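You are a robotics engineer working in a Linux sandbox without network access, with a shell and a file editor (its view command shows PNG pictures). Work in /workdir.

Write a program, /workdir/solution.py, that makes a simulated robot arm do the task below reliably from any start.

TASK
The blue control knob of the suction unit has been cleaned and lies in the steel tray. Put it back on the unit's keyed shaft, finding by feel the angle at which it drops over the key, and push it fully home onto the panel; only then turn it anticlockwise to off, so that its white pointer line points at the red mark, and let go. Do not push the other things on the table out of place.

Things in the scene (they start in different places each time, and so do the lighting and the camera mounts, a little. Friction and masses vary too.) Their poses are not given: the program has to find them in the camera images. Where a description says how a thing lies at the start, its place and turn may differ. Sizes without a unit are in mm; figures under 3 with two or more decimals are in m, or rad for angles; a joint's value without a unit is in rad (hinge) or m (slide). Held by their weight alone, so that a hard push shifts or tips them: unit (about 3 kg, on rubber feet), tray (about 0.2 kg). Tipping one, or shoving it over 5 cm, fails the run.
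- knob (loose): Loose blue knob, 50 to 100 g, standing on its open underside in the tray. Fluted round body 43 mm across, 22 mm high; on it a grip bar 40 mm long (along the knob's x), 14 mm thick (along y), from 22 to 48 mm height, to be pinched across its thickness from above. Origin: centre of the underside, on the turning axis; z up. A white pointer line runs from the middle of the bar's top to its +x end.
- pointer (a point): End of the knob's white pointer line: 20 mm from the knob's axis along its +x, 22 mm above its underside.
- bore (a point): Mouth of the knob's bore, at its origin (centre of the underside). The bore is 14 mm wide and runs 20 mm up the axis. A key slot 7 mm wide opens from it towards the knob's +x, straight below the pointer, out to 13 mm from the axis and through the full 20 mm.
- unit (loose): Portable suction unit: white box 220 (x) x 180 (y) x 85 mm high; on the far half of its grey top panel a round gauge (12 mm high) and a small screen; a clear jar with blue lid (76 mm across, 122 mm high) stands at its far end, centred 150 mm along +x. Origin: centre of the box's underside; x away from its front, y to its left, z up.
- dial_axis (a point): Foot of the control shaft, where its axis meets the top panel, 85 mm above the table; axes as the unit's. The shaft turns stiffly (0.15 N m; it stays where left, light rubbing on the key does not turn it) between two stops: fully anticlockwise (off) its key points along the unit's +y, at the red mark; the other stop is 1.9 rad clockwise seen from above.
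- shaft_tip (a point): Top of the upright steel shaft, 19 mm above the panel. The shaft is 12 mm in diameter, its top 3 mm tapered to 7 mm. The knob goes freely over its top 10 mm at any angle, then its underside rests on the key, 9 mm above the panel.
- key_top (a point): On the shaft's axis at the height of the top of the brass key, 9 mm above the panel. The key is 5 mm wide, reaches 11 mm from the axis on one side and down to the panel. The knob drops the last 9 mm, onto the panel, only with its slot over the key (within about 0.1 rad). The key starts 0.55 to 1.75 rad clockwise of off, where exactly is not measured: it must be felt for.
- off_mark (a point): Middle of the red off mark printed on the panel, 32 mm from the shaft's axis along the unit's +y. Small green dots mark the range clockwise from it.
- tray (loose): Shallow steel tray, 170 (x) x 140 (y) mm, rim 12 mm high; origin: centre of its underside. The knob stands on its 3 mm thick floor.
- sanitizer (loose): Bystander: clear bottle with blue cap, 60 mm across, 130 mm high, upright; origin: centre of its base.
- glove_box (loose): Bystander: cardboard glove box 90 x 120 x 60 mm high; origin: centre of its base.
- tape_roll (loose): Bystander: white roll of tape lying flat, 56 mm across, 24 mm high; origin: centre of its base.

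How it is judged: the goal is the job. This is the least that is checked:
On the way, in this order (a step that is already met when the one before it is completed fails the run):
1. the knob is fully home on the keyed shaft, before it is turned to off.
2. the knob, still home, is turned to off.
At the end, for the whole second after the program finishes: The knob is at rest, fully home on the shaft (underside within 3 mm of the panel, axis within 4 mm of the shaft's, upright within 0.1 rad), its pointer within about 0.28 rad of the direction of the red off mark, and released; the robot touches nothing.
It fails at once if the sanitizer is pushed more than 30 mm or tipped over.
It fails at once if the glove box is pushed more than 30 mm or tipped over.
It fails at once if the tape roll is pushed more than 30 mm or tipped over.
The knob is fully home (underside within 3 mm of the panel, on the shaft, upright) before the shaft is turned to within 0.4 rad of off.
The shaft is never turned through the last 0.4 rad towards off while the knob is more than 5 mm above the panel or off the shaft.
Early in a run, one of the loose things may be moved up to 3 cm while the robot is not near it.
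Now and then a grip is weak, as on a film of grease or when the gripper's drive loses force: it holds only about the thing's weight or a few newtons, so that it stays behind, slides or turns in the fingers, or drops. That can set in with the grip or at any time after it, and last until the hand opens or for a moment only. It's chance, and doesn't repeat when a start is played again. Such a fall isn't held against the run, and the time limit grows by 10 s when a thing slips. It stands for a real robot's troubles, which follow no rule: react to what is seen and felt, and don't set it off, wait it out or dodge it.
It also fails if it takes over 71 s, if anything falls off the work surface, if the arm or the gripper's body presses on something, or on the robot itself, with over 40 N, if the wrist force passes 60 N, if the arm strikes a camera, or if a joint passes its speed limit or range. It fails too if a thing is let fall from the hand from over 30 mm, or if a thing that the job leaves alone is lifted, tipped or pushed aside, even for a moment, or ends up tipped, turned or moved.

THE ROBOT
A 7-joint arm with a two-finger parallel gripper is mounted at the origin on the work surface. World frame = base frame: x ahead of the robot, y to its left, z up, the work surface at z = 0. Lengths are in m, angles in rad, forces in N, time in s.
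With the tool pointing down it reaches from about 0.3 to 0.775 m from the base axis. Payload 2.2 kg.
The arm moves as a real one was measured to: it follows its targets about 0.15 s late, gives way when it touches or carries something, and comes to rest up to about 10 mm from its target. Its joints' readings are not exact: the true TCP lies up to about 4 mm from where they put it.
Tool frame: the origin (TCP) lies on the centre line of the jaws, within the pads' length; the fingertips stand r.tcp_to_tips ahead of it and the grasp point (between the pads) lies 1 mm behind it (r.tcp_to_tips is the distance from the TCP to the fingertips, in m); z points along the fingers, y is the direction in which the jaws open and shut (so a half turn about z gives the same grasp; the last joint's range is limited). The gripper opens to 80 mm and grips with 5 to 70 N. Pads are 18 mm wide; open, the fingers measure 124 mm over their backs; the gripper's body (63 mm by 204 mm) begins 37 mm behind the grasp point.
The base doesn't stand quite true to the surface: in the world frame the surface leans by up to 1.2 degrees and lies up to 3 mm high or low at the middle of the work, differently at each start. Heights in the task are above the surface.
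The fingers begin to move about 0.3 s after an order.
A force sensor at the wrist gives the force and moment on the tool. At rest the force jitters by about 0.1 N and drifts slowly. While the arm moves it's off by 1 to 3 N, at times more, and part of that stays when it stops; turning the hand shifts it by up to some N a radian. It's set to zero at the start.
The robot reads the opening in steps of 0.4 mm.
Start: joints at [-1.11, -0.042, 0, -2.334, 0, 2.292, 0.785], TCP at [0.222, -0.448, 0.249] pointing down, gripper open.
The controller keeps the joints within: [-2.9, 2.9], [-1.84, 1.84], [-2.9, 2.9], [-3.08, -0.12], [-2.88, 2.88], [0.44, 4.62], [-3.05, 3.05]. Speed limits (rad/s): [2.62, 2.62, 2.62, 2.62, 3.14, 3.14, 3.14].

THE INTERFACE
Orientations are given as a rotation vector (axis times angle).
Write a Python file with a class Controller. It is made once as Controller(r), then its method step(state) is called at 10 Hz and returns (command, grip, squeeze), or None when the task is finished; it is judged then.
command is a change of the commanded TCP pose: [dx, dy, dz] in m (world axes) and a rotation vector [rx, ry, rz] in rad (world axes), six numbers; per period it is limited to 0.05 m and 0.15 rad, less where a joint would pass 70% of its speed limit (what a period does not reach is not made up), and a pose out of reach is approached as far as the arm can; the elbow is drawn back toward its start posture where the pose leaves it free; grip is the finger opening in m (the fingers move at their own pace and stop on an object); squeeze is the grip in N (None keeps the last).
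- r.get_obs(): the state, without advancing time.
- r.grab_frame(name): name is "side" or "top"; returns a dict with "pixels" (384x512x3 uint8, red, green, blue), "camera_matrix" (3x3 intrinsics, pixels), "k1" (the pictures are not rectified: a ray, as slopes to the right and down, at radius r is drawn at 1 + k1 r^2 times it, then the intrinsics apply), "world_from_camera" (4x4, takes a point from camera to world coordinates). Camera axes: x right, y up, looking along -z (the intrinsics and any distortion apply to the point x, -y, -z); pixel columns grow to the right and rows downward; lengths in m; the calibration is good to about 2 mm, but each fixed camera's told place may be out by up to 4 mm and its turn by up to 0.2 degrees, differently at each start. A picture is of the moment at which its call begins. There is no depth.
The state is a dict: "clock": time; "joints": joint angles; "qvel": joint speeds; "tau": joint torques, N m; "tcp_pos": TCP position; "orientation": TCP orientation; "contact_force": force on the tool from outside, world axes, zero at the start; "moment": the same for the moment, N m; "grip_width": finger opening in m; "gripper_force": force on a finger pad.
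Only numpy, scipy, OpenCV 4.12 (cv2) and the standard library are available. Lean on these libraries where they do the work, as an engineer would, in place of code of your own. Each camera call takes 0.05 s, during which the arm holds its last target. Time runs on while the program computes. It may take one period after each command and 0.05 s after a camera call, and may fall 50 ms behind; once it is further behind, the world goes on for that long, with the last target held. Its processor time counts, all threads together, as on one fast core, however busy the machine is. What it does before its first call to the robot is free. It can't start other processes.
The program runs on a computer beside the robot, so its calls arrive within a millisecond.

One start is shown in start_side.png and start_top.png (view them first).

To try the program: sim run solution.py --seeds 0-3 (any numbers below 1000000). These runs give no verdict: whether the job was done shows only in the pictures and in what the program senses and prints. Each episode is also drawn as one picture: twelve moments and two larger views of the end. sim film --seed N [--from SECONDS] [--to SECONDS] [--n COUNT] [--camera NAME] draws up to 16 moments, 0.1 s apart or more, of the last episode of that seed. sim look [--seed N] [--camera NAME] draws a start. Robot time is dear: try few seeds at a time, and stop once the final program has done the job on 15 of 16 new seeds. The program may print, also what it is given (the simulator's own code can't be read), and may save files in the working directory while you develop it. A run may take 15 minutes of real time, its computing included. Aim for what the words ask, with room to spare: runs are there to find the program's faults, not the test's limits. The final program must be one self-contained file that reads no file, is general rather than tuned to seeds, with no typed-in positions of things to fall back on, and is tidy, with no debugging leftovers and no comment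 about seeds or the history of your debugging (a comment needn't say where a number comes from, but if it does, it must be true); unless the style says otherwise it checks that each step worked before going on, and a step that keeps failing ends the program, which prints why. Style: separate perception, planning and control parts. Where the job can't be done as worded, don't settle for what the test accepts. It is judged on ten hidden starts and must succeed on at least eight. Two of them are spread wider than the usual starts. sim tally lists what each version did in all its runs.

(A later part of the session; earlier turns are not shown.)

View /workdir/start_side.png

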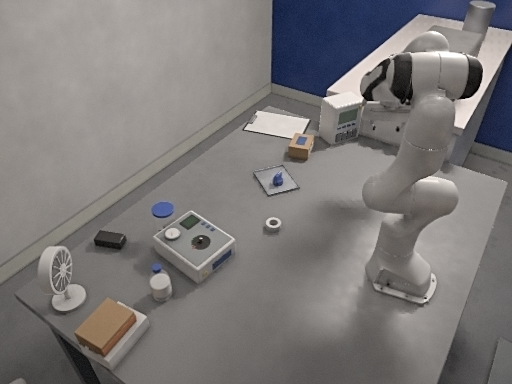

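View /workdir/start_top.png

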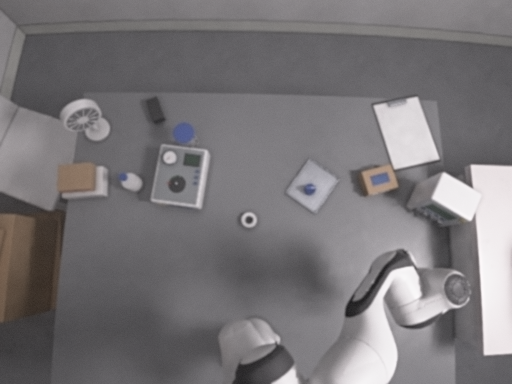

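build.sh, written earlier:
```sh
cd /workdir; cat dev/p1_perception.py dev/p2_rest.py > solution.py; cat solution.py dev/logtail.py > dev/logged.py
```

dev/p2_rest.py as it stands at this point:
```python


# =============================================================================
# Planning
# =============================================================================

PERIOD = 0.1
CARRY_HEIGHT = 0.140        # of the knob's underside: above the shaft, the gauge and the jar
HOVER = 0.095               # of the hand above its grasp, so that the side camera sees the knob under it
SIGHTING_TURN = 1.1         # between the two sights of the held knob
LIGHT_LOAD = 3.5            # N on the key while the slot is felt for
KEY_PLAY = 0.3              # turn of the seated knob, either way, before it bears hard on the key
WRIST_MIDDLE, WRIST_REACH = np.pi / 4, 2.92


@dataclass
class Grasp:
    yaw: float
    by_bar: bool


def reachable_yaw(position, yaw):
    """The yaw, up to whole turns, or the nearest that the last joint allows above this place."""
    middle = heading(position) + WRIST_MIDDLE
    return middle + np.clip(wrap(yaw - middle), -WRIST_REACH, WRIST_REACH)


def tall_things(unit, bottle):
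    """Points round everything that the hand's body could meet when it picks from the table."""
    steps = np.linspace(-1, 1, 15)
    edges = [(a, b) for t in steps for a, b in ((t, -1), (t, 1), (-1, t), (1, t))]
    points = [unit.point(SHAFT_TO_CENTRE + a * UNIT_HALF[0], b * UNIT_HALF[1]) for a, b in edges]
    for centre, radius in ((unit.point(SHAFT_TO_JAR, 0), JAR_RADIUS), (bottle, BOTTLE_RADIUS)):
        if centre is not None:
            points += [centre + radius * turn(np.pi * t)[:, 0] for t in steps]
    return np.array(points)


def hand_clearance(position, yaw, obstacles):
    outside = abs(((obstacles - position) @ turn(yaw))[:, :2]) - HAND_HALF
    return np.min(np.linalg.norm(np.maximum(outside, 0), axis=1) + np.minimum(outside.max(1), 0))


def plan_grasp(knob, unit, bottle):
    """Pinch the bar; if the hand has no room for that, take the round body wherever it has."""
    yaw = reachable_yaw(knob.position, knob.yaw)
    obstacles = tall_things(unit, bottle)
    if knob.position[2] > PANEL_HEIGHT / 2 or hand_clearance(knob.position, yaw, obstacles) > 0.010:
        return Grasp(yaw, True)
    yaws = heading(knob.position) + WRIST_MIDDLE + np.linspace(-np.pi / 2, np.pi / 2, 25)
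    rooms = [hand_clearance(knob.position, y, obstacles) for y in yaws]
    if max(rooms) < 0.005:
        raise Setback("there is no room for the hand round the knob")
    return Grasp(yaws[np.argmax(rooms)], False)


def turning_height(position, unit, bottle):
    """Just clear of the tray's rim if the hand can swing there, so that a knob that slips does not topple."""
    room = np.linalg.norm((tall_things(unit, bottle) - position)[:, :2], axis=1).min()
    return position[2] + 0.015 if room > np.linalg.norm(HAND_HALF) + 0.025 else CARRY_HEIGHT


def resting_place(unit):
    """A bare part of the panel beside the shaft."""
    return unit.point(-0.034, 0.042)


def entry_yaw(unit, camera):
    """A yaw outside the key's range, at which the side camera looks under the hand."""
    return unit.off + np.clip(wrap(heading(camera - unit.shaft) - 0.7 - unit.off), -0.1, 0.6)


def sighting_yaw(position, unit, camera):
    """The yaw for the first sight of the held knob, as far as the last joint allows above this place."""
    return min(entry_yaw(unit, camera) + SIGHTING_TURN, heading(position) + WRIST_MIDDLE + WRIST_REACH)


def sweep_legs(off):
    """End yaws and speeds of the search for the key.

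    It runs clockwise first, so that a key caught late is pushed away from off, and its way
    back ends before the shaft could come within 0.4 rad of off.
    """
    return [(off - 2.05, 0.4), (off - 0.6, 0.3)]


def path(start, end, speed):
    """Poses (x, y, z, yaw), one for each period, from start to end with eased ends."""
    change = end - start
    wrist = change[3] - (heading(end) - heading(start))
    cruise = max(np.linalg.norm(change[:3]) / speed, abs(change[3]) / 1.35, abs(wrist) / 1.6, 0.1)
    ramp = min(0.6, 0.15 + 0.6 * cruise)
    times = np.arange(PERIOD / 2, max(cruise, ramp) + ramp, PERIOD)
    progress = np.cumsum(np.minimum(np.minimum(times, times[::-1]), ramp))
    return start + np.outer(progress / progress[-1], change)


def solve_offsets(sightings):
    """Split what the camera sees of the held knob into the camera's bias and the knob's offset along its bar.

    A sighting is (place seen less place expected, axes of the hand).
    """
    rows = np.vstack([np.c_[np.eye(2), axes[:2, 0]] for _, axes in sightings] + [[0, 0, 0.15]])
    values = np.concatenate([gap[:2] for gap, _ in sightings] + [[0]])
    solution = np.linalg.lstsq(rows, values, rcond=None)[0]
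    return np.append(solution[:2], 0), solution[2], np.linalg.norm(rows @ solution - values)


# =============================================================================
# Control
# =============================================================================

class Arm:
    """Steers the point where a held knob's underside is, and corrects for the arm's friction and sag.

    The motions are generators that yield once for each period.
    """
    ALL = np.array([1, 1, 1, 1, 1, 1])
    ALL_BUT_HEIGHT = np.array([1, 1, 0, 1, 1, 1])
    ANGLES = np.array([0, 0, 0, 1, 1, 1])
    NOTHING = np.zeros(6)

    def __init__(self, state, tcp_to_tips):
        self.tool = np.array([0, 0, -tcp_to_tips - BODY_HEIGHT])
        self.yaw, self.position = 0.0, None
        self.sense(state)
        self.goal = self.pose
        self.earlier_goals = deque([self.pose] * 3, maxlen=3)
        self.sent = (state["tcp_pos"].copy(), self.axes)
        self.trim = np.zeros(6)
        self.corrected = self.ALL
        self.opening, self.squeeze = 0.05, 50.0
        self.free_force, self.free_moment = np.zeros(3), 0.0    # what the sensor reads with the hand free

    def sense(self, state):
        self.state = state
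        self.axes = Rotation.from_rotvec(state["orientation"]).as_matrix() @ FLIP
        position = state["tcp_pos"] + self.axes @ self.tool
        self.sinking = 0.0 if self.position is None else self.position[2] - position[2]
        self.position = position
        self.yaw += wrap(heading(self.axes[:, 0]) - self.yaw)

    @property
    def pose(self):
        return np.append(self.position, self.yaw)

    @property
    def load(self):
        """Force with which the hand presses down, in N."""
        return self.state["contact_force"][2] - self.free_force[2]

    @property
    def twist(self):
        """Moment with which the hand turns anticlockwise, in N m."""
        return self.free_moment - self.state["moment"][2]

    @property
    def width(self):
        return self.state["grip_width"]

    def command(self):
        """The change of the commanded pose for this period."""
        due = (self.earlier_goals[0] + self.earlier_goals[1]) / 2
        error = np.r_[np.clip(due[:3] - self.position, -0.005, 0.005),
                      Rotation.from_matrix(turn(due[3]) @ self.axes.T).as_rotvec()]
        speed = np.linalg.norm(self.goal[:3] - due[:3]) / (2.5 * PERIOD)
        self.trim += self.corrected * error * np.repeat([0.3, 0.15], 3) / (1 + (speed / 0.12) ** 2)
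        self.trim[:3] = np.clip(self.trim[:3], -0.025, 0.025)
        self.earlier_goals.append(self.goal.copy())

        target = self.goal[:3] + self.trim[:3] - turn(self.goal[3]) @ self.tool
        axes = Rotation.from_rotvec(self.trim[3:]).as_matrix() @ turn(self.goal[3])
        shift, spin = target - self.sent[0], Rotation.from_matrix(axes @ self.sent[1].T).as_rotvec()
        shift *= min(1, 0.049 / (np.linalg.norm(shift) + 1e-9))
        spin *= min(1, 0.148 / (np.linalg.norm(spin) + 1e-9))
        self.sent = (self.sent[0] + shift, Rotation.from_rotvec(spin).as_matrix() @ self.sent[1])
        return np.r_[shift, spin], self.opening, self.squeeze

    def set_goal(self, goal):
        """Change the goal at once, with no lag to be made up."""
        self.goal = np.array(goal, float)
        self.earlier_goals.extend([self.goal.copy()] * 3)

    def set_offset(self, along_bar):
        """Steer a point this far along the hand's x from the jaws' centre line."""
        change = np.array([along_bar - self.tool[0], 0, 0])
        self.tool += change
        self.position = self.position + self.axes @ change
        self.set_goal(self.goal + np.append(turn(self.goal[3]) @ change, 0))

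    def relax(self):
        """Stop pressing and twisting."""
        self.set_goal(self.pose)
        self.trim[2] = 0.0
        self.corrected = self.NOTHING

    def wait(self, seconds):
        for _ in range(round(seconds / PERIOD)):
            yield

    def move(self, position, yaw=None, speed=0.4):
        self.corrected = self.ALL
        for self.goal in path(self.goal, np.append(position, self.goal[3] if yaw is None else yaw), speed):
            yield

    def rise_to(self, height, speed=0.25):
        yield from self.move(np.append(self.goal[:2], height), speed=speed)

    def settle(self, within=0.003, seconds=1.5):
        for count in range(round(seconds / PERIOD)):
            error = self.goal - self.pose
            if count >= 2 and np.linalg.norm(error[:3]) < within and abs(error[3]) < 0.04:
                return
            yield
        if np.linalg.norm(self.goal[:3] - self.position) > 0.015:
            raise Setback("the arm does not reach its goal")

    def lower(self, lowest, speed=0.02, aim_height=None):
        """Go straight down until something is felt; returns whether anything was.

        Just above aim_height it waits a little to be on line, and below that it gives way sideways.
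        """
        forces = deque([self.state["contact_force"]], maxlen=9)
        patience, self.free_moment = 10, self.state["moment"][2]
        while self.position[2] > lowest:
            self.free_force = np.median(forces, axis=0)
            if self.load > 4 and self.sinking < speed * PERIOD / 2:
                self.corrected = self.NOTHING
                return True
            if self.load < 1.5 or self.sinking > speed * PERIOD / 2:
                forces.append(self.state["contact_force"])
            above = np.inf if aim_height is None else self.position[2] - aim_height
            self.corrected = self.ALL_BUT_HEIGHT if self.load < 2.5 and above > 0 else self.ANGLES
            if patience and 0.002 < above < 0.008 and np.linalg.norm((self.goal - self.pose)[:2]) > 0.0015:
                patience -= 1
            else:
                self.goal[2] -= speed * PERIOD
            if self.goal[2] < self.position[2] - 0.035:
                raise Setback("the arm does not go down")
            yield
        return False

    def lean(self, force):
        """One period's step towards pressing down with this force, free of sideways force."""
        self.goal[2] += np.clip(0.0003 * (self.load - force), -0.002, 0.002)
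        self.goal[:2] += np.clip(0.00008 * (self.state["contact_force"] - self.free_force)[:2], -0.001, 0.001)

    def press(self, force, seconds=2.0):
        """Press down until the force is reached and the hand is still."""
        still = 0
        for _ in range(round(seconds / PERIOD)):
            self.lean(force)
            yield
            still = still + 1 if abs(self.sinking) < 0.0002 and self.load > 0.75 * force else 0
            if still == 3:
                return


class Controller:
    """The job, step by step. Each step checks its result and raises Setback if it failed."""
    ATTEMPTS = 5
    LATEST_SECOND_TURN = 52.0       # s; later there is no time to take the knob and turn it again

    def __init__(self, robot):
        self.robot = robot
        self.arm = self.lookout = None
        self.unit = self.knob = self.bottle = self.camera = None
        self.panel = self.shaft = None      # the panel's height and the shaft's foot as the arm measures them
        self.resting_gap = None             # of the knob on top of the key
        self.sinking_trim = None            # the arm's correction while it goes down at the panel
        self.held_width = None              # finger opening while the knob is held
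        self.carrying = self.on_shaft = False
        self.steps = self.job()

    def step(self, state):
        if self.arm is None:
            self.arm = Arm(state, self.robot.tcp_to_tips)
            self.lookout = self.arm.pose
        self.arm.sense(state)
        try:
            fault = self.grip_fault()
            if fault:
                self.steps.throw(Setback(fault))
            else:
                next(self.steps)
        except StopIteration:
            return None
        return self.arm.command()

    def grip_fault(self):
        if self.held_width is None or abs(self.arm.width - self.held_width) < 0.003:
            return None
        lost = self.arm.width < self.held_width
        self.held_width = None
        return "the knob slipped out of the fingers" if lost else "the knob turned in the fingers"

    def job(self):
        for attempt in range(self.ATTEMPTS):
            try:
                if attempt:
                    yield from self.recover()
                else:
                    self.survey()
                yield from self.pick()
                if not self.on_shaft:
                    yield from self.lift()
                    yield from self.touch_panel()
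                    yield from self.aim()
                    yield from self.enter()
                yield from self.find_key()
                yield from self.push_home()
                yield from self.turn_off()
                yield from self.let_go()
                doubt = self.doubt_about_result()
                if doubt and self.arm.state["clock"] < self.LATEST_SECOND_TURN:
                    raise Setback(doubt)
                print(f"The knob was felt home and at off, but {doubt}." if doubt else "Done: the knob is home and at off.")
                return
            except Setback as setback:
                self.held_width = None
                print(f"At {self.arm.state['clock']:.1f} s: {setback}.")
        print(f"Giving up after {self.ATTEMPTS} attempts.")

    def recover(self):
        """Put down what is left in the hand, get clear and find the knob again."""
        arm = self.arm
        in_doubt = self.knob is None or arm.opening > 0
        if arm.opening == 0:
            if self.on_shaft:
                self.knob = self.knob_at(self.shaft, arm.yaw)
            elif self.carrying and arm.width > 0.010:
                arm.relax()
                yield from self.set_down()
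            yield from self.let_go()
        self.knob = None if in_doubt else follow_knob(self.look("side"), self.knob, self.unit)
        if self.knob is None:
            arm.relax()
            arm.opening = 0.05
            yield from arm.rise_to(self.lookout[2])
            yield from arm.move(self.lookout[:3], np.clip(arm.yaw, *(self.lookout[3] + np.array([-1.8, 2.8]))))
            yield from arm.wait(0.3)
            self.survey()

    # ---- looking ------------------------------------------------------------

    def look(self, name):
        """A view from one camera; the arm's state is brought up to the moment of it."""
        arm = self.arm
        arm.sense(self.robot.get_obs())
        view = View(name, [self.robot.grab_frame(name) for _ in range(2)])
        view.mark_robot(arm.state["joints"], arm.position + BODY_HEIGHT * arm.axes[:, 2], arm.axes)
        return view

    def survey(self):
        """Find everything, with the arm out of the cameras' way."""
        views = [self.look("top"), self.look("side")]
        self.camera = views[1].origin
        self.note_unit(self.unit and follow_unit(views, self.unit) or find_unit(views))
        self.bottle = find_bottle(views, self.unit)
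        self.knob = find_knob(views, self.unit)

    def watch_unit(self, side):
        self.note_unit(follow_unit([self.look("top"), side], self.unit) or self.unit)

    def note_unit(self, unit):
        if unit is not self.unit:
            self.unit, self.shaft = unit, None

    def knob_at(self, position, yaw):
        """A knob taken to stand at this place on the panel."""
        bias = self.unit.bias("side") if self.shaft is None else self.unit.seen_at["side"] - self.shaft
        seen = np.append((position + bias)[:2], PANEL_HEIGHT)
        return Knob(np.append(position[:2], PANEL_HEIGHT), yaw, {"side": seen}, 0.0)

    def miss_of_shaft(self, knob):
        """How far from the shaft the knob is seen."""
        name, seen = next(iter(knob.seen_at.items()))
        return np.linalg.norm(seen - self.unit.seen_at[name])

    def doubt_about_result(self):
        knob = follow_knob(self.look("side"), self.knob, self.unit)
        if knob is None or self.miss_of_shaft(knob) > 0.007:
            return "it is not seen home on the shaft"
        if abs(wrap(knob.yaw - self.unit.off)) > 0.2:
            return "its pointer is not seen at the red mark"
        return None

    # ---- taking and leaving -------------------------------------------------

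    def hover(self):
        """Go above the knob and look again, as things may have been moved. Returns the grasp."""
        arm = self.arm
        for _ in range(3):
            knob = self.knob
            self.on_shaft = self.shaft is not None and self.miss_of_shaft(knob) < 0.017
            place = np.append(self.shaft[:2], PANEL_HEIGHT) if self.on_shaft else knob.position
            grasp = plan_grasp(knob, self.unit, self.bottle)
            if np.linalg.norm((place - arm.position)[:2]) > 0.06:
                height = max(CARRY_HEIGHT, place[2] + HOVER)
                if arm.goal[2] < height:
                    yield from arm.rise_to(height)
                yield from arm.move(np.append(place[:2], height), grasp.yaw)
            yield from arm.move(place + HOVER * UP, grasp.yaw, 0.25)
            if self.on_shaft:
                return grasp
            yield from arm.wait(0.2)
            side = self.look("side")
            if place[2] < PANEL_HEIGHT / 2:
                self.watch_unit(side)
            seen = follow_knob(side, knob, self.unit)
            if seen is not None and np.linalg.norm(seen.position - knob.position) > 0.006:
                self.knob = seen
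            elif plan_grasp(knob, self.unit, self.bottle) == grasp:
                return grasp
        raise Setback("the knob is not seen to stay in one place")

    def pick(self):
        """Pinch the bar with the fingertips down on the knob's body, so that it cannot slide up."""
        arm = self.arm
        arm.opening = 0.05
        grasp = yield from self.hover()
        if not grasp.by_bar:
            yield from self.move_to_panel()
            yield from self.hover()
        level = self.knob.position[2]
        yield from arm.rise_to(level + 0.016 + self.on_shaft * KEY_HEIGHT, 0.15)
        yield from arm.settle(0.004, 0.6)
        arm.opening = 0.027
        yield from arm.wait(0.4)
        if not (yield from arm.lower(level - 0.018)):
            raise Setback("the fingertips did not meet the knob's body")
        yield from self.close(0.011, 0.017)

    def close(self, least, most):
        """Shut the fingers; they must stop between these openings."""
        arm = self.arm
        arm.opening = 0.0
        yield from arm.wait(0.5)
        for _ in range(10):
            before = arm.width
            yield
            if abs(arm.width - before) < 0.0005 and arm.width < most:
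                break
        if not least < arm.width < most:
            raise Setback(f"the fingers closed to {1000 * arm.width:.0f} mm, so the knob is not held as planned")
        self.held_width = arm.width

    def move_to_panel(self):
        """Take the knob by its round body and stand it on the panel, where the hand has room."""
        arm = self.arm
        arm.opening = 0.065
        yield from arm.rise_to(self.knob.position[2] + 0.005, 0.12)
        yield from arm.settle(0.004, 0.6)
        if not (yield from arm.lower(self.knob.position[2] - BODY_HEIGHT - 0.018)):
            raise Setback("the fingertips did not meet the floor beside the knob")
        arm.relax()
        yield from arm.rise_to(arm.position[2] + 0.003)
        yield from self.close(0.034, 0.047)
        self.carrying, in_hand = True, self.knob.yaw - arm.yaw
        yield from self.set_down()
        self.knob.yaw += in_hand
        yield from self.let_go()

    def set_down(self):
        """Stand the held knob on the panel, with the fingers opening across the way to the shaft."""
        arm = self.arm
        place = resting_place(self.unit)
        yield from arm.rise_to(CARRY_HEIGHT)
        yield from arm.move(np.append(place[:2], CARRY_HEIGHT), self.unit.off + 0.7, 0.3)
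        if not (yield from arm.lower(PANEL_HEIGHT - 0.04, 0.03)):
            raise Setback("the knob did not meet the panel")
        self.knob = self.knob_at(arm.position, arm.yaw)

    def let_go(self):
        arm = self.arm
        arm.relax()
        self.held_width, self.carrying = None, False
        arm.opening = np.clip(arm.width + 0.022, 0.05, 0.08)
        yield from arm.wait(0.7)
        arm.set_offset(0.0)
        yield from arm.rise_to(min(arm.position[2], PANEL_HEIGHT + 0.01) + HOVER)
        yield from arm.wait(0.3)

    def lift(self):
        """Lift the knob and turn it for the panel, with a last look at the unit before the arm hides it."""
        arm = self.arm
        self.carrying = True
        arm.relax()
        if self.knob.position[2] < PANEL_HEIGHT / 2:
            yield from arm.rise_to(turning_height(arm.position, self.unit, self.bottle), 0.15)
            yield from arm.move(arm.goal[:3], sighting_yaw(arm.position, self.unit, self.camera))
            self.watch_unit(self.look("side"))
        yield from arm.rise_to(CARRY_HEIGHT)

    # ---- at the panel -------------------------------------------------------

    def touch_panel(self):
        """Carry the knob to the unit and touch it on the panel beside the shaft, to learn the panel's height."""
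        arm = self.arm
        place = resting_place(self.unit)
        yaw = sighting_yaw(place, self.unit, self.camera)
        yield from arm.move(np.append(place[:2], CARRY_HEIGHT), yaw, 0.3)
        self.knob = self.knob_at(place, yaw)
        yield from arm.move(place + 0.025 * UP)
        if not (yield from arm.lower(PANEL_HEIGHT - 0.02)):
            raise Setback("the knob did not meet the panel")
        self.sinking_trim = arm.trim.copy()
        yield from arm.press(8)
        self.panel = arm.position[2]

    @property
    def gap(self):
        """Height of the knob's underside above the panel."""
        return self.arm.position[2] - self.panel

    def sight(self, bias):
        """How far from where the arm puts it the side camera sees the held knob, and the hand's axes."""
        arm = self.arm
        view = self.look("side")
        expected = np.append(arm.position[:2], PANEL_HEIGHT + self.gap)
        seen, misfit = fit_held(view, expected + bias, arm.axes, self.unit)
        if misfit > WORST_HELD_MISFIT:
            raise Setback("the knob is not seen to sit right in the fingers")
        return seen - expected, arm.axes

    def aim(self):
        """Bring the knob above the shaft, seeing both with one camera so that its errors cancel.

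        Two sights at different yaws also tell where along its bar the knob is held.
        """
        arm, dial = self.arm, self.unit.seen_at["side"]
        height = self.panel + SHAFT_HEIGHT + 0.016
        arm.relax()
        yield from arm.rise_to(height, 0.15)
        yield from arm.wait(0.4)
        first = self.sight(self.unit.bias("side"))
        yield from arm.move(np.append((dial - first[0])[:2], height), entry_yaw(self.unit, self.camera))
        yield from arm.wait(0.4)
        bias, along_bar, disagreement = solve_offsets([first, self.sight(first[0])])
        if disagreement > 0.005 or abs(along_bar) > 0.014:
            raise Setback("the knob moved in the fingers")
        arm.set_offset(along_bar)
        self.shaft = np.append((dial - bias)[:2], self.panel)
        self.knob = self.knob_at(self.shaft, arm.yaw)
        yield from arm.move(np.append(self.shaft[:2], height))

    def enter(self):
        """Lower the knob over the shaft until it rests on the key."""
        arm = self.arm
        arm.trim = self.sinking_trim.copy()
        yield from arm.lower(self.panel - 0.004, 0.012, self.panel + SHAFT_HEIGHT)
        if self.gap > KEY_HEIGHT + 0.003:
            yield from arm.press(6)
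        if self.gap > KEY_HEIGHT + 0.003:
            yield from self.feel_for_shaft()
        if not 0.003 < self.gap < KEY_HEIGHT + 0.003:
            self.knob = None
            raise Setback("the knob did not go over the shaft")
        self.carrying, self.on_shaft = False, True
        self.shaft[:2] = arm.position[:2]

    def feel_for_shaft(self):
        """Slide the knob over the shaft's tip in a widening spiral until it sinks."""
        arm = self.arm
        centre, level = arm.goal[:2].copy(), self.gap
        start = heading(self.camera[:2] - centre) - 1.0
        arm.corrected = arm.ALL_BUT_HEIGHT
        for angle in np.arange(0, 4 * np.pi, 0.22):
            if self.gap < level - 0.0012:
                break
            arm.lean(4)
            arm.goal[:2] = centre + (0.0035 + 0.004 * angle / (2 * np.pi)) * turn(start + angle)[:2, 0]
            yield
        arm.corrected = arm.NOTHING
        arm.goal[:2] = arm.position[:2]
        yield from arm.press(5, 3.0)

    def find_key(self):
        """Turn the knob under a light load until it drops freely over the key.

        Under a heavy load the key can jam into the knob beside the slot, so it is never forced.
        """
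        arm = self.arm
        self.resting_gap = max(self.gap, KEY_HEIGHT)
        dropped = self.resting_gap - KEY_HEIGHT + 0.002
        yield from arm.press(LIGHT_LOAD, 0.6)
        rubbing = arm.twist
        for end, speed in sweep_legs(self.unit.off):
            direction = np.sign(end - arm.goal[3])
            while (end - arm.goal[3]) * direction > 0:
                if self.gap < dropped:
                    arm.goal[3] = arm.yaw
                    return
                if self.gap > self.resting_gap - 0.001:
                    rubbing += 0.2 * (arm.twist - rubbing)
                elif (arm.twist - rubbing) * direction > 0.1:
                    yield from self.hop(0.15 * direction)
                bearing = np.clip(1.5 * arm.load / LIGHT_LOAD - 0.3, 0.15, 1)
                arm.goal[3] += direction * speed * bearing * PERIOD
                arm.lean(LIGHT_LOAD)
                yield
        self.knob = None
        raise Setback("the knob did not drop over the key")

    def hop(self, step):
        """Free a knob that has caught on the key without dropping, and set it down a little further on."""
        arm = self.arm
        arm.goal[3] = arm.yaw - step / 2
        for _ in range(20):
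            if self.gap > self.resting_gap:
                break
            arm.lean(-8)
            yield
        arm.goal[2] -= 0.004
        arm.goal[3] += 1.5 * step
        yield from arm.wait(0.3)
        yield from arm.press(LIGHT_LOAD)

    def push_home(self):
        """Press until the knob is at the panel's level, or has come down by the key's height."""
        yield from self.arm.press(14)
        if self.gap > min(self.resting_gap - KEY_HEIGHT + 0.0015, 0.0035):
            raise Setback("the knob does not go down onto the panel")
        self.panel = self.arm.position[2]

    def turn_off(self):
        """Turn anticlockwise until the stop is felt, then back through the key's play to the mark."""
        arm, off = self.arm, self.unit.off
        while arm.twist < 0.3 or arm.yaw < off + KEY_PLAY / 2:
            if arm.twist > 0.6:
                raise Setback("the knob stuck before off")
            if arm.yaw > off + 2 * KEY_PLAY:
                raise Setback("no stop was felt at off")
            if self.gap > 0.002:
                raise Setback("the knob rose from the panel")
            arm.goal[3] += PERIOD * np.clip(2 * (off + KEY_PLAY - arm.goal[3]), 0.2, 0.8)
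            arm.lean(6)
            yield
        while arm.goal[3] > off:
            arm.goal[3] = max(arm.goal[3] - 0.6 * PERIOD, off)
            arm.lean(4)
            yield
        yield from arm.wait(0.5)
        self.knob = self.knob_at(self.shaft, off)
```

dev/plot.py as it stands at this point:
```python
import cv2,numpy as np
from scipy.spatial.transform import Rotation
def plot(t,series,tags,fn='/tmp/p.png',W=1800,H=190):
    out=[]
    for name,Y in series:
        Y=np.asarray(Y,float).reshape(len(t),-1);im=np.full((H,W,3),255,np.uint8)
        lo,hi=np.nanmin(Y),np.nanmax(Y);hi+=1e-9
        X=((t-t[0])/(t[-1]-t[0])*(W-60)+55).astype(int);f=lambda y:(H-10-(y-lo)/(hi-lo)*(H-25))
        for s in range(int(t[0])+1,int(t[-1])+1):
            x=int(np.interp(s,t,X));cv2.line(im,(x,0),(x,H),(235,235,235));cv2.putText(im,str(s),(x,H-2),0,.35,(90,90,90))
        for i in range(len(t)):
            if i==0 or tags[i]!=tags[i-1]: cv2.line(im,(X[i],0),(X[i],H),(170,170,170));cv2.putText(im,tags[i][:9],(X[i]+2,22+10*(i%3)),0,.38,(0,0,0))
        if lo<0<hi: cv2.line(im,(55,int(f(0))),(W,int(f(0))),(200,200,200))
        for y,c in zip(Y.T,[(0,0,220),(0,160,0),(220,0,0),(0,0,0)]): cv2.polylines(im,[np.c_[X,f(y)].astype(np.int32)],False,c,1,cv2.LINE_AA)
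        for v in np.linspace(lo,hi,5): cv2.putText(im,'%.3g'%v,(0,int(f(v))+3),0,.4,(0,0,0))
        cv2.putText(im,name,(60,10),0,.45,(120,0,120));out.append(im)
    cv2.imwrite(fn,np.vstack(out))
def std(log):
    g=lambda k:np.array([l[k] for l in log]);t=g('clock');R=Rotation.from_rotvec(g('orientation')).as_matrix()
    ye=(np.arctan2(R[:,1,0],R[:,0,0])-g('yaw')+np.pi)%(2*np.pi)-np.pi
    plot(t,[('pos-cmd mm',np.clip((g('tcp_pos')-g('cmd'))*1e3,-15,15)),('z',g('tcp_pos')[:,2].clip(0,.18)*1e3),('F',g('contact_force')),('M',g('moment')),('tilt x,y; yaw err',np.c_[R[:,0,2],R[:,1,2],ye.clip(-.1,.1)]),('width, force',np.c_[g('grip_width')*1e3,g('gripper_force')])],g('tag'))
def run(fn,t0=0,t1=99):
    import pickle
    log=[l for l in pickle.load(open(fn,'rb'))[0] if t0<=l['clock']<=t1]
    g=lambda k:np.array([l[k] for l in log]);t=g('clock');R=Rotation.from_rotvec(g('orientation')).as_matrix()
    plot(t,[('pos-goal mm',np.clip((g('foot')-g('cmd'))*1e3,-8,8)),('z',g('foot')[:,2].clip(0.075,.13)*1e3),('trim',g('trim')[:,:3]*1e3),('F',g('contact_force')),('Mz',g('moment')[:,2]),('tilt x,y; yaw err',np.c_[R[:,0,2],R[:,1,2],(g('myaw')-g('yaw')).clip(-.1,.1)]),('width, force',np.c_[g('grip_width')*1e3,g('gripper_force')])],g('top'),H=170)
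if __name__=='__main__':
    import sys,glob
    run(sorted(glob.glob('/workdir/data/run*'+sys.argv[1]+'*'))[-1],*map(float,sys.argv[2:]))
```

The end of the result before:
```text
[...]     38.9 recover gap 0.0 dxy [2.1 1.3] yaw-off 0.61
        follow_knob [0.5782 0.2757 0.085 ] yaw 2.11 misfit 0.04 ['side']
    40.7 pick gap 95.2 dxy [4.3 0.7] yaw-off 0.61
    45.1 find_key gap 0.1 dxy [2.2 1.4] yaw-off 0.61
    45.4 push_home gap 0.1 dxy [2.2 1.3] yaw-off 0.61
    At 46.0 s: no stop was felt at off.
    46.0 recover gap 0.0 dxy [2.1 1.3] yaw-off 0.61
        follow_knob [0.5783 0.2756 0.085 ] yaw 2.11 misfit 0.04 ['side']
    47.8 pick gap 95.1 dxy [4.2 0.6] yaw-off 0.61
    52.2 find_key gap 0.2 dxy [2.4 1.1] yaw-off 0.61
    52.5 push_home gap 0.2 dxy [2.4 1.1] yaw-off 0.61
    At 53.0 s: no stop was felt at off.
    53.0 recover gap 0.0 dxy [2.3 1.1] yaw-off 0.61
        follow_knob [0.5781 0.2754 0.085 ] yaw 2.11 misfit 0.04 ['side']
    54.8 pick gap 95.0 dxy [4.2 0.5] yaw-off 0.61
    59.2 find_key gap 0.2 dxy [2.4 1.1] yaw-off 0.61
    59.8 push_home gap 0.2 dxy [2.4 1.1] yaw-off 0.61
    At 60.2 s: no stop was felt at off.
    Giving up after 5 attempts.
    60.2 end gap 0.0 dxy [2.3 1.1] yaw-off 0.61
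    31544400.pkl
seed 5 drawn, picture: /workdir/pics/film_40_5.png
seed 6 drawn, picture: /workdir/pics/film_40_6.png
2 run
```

```bash
cd /workdir; python3 - <<'E'
s=open('dev/p2_rest.py').read()
i=s.index("    def turn_off(self):")
s=s[:i]+'''    def turn_off(self):
        """Turn anticlockwise until the stop is felt, then back through the key's play to the mark."""
        arm, off = self.arm, self.unit.off
        while arm.twist < 0.3 or arm.yaw < off + KEY_PLAY / 2:
            if arm.twist > 0.6:
                raise Setback("the knob stuck before off")
            if self.gap > 0.002:
                raise Setback("the knob rose from the panel")
            if arm.yaw > off + 2 * KEY_PLAY:
                yield from self.turn_back(off - 0.6)
                yield from self.hop(-0.25)
                raise Setback("no stop was felt at off, so the key was not in its slot")
            arm.goal[3] += PERIOD * np.clip(2 * (off + KEY_PLAY - arm.goal[3]), 0.2, 0.8)
            arm.lean(6)
            yield
        yield from self.turn_back(off)
        self.knob = self.knob_at(self.shaft, off)

    def turn_back(self, yaw):
        arm = self.arm
        while arm.goal[3] > yaw:
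            arm.goal[3] = max(arm.goal[3] - 0.6 * PERIOD, yaw)
            arm.lean(4)
            yield
        yield from arm.wait(0.5)
'''
s=s.replace("        for _ in range(20):\n            if self.gap > self.resting_gap:\n                break\n            arm.lean(-8)","        for _ in range(30):\n            if self.gap > self.resting_gap:\n                break\n            arm.lean(-12)")
open('dev/p2_rest.py','w').write(s)
E
sh dev/build.sh; cat > dev/f_heavy.py <<'E'

LIGHT_LOAD=9.0
_L=Controller
class Controller(_L):
    def turn_off(s):
        global LIGHT_LOAD
        LIGHT_LOAD=3.5
        yield from super().turn_off()
E
cat dev/logged.py dev/f_heavy.py > dev/x_heavy.py; sim run dev/x_heavy.py --seeds 6 | tee /tmp/o.txt | grep -v -e fit_held -e survey -e follow_unit; python3 dev/plot.py $(grep -o '[0-9]*\.pkl' /tmp/o.txt | cut -d. -f1) 19 60
python3 - <<'E'
import glob,pickle,numpy as np
for f in sorted(glob.glob('/workdir/data/run*'))[7:]:
    log=pickle.load(open(f,'rb'))[0];L=[l for l in log if l['top']=='find_key' and l['tag']=='find_key'];E=[l['contact_force'][2] for l in log if l['top']=='enter'][5:12]
    if L: F=np.array([l['contact_force'][2] for l in L])-np.median(E);print(f[-12:-4],np.percentile(F,[50,90,100]).round(1),F[:12].round(0),'hop' if any(l['tag']=='hop' for l in log) else '')
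E
```

View /tmp/p.png

```text
seed 6: ran (44.02 s, 1.12 s of it while the program computed)
  peaks (forces smoothed over 0.04 s; joint_speed as a share of its limit): {'wrist_N': 17.3, 'joint_speed': 0.38}
  printed:
        find_unit [0.5516 0.2785 0.085 ] -0.07
        find_knob [ 0.6157 -0.1817  0.003 ] yaw -2.82 misfit 0.03 ['top', 'side']
    0.0 pick yaw-off -2.61
        follow_knob [ 0.6156 -0.1814  0.003 ] yaw -2.82 misfit 0.03 ['side']
    8.9 lift yaw-off 1.91
    At 10.8 s: the knob slipped out of the fingers.
    10.8 recover yaw-off 1.26
        follow_knob [ 0.6123 -0.1789  0.003 ] yaw -3.52 misfit 0.04 ['side']
    12.6 pick yaw-off 1.25
        follow_knob [ 0.6123 -0.1789  0.003 ] yaw -3.52 misfit 0.04 ['side']
    17.2 lift yaw-off 1.26
    19.1 touch_panel yaw-off 1.27
    23.6 aim yaw-off 1.28
        solve_offsets [-0.6  0.8  0. ] along 0.0 res 0.0
    27.0 enter gap 34.1 dxy [1.2 0.5] yaw-off 0.14
    29.7 find_key gap 9.3 dxy [0. 0.] yaw-off 0.18
    35.1 push_home gap 1.1 dxy [1.  0.4] yaw-off -1.67
    35.8 turn_off gap 0.0 dxy [1.3 0.9] yaw-off -1.68
    40.6 let_go gap 0.2 dxy [1.3 2.3] yaw-off 0.04
        follow_knob [0.5771 0.2758 0.085 ] yaw 1.50 misfit 0.03 ['side']
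    Done: the knob is home and at off.
    42.4 end gap 95.1 dxy [3.7 1.4] yaw-off 0.04
    44402611.pkl
seed 6 drawn, picture: /workdir/pics/film_42_6.png
1 run
85687399 [3.6 4.7 6. ] [5. 6. 5. 5. 5. 5. 5. 3. 3. 4. 3. 3.] 
85759321 [3.6 4.9 5.8] [5. 6. 5. 5. 6. 5. 5. 4. 3. 3. 3. 3.] 
88100318 [3.2 6.3 9.2] [4. 5. 6. 7. 9. 9. 7. 6. 6. 4. 4. 4.] 
94891902 [2.7 5.8 6.2] [6. 6. 5. 6. 6. 6. 6. 6. 6. 5. 4. 3.] 
97938488 [3.7 5.1 5.6] [6. 5. 5. 5. 4. 5. 5. 5. 5. 5. 4. 4.] 
58986953 [3.4 6.2 6.9] [6. 6. 7. 6. 6. 6. 6. 7. 7. 6. 5. 4.] 
34339131 [3.8 5.2 6.4] [6. 6. 6. 6. 4. 4. 3. 2. 3. 3. 3. 4.] 
38457750 [3.2 4.2 4.8] [5. 5. 5. 4. 4. 3. 2. 2. 2. 3. 4. 4.] 
80677278 [2.8 4.8 5.4] [5. 5. 5. 5. 4. 3. 3. 2. 1. 2. 2. 3.] 
47793421 [3.2 5.7 6.6] [6. 7. 6. 6. 5. 5. 5. 4. 4. 3. 3. 2.] 
81760868 [3.  3.8 5.7] [6. 6. 5. 4. 3. 3. 2. 2. 3. 2. 3. 3.] 
30527526 [ 8.9  9.4 10.1] [ 9.  9.  9.  9.  9.  9.  8.  8. 10.  9.  9.  8.] 
31544400 [8.7 9.3 9.9] [ 8.  9.  9.  8.  8.  9.  9. 10.  9.  8.  9.  9.] 
37150594 [3.6 4.2 4.9] [5. 5. 4. 4. 4. 3. 3. 3. 3. 3. 3. 4.] 
48453716 [3.  3.8 4.2] [4. 4. 4. 2. 2. 3. 3. 3. 3. 3. 4. 3.] 
44402611 [8.5 9.1 9.4] [8. 9. 8. 8. 8. 8. 8. 9. 9. 8. 8. 8.]
```

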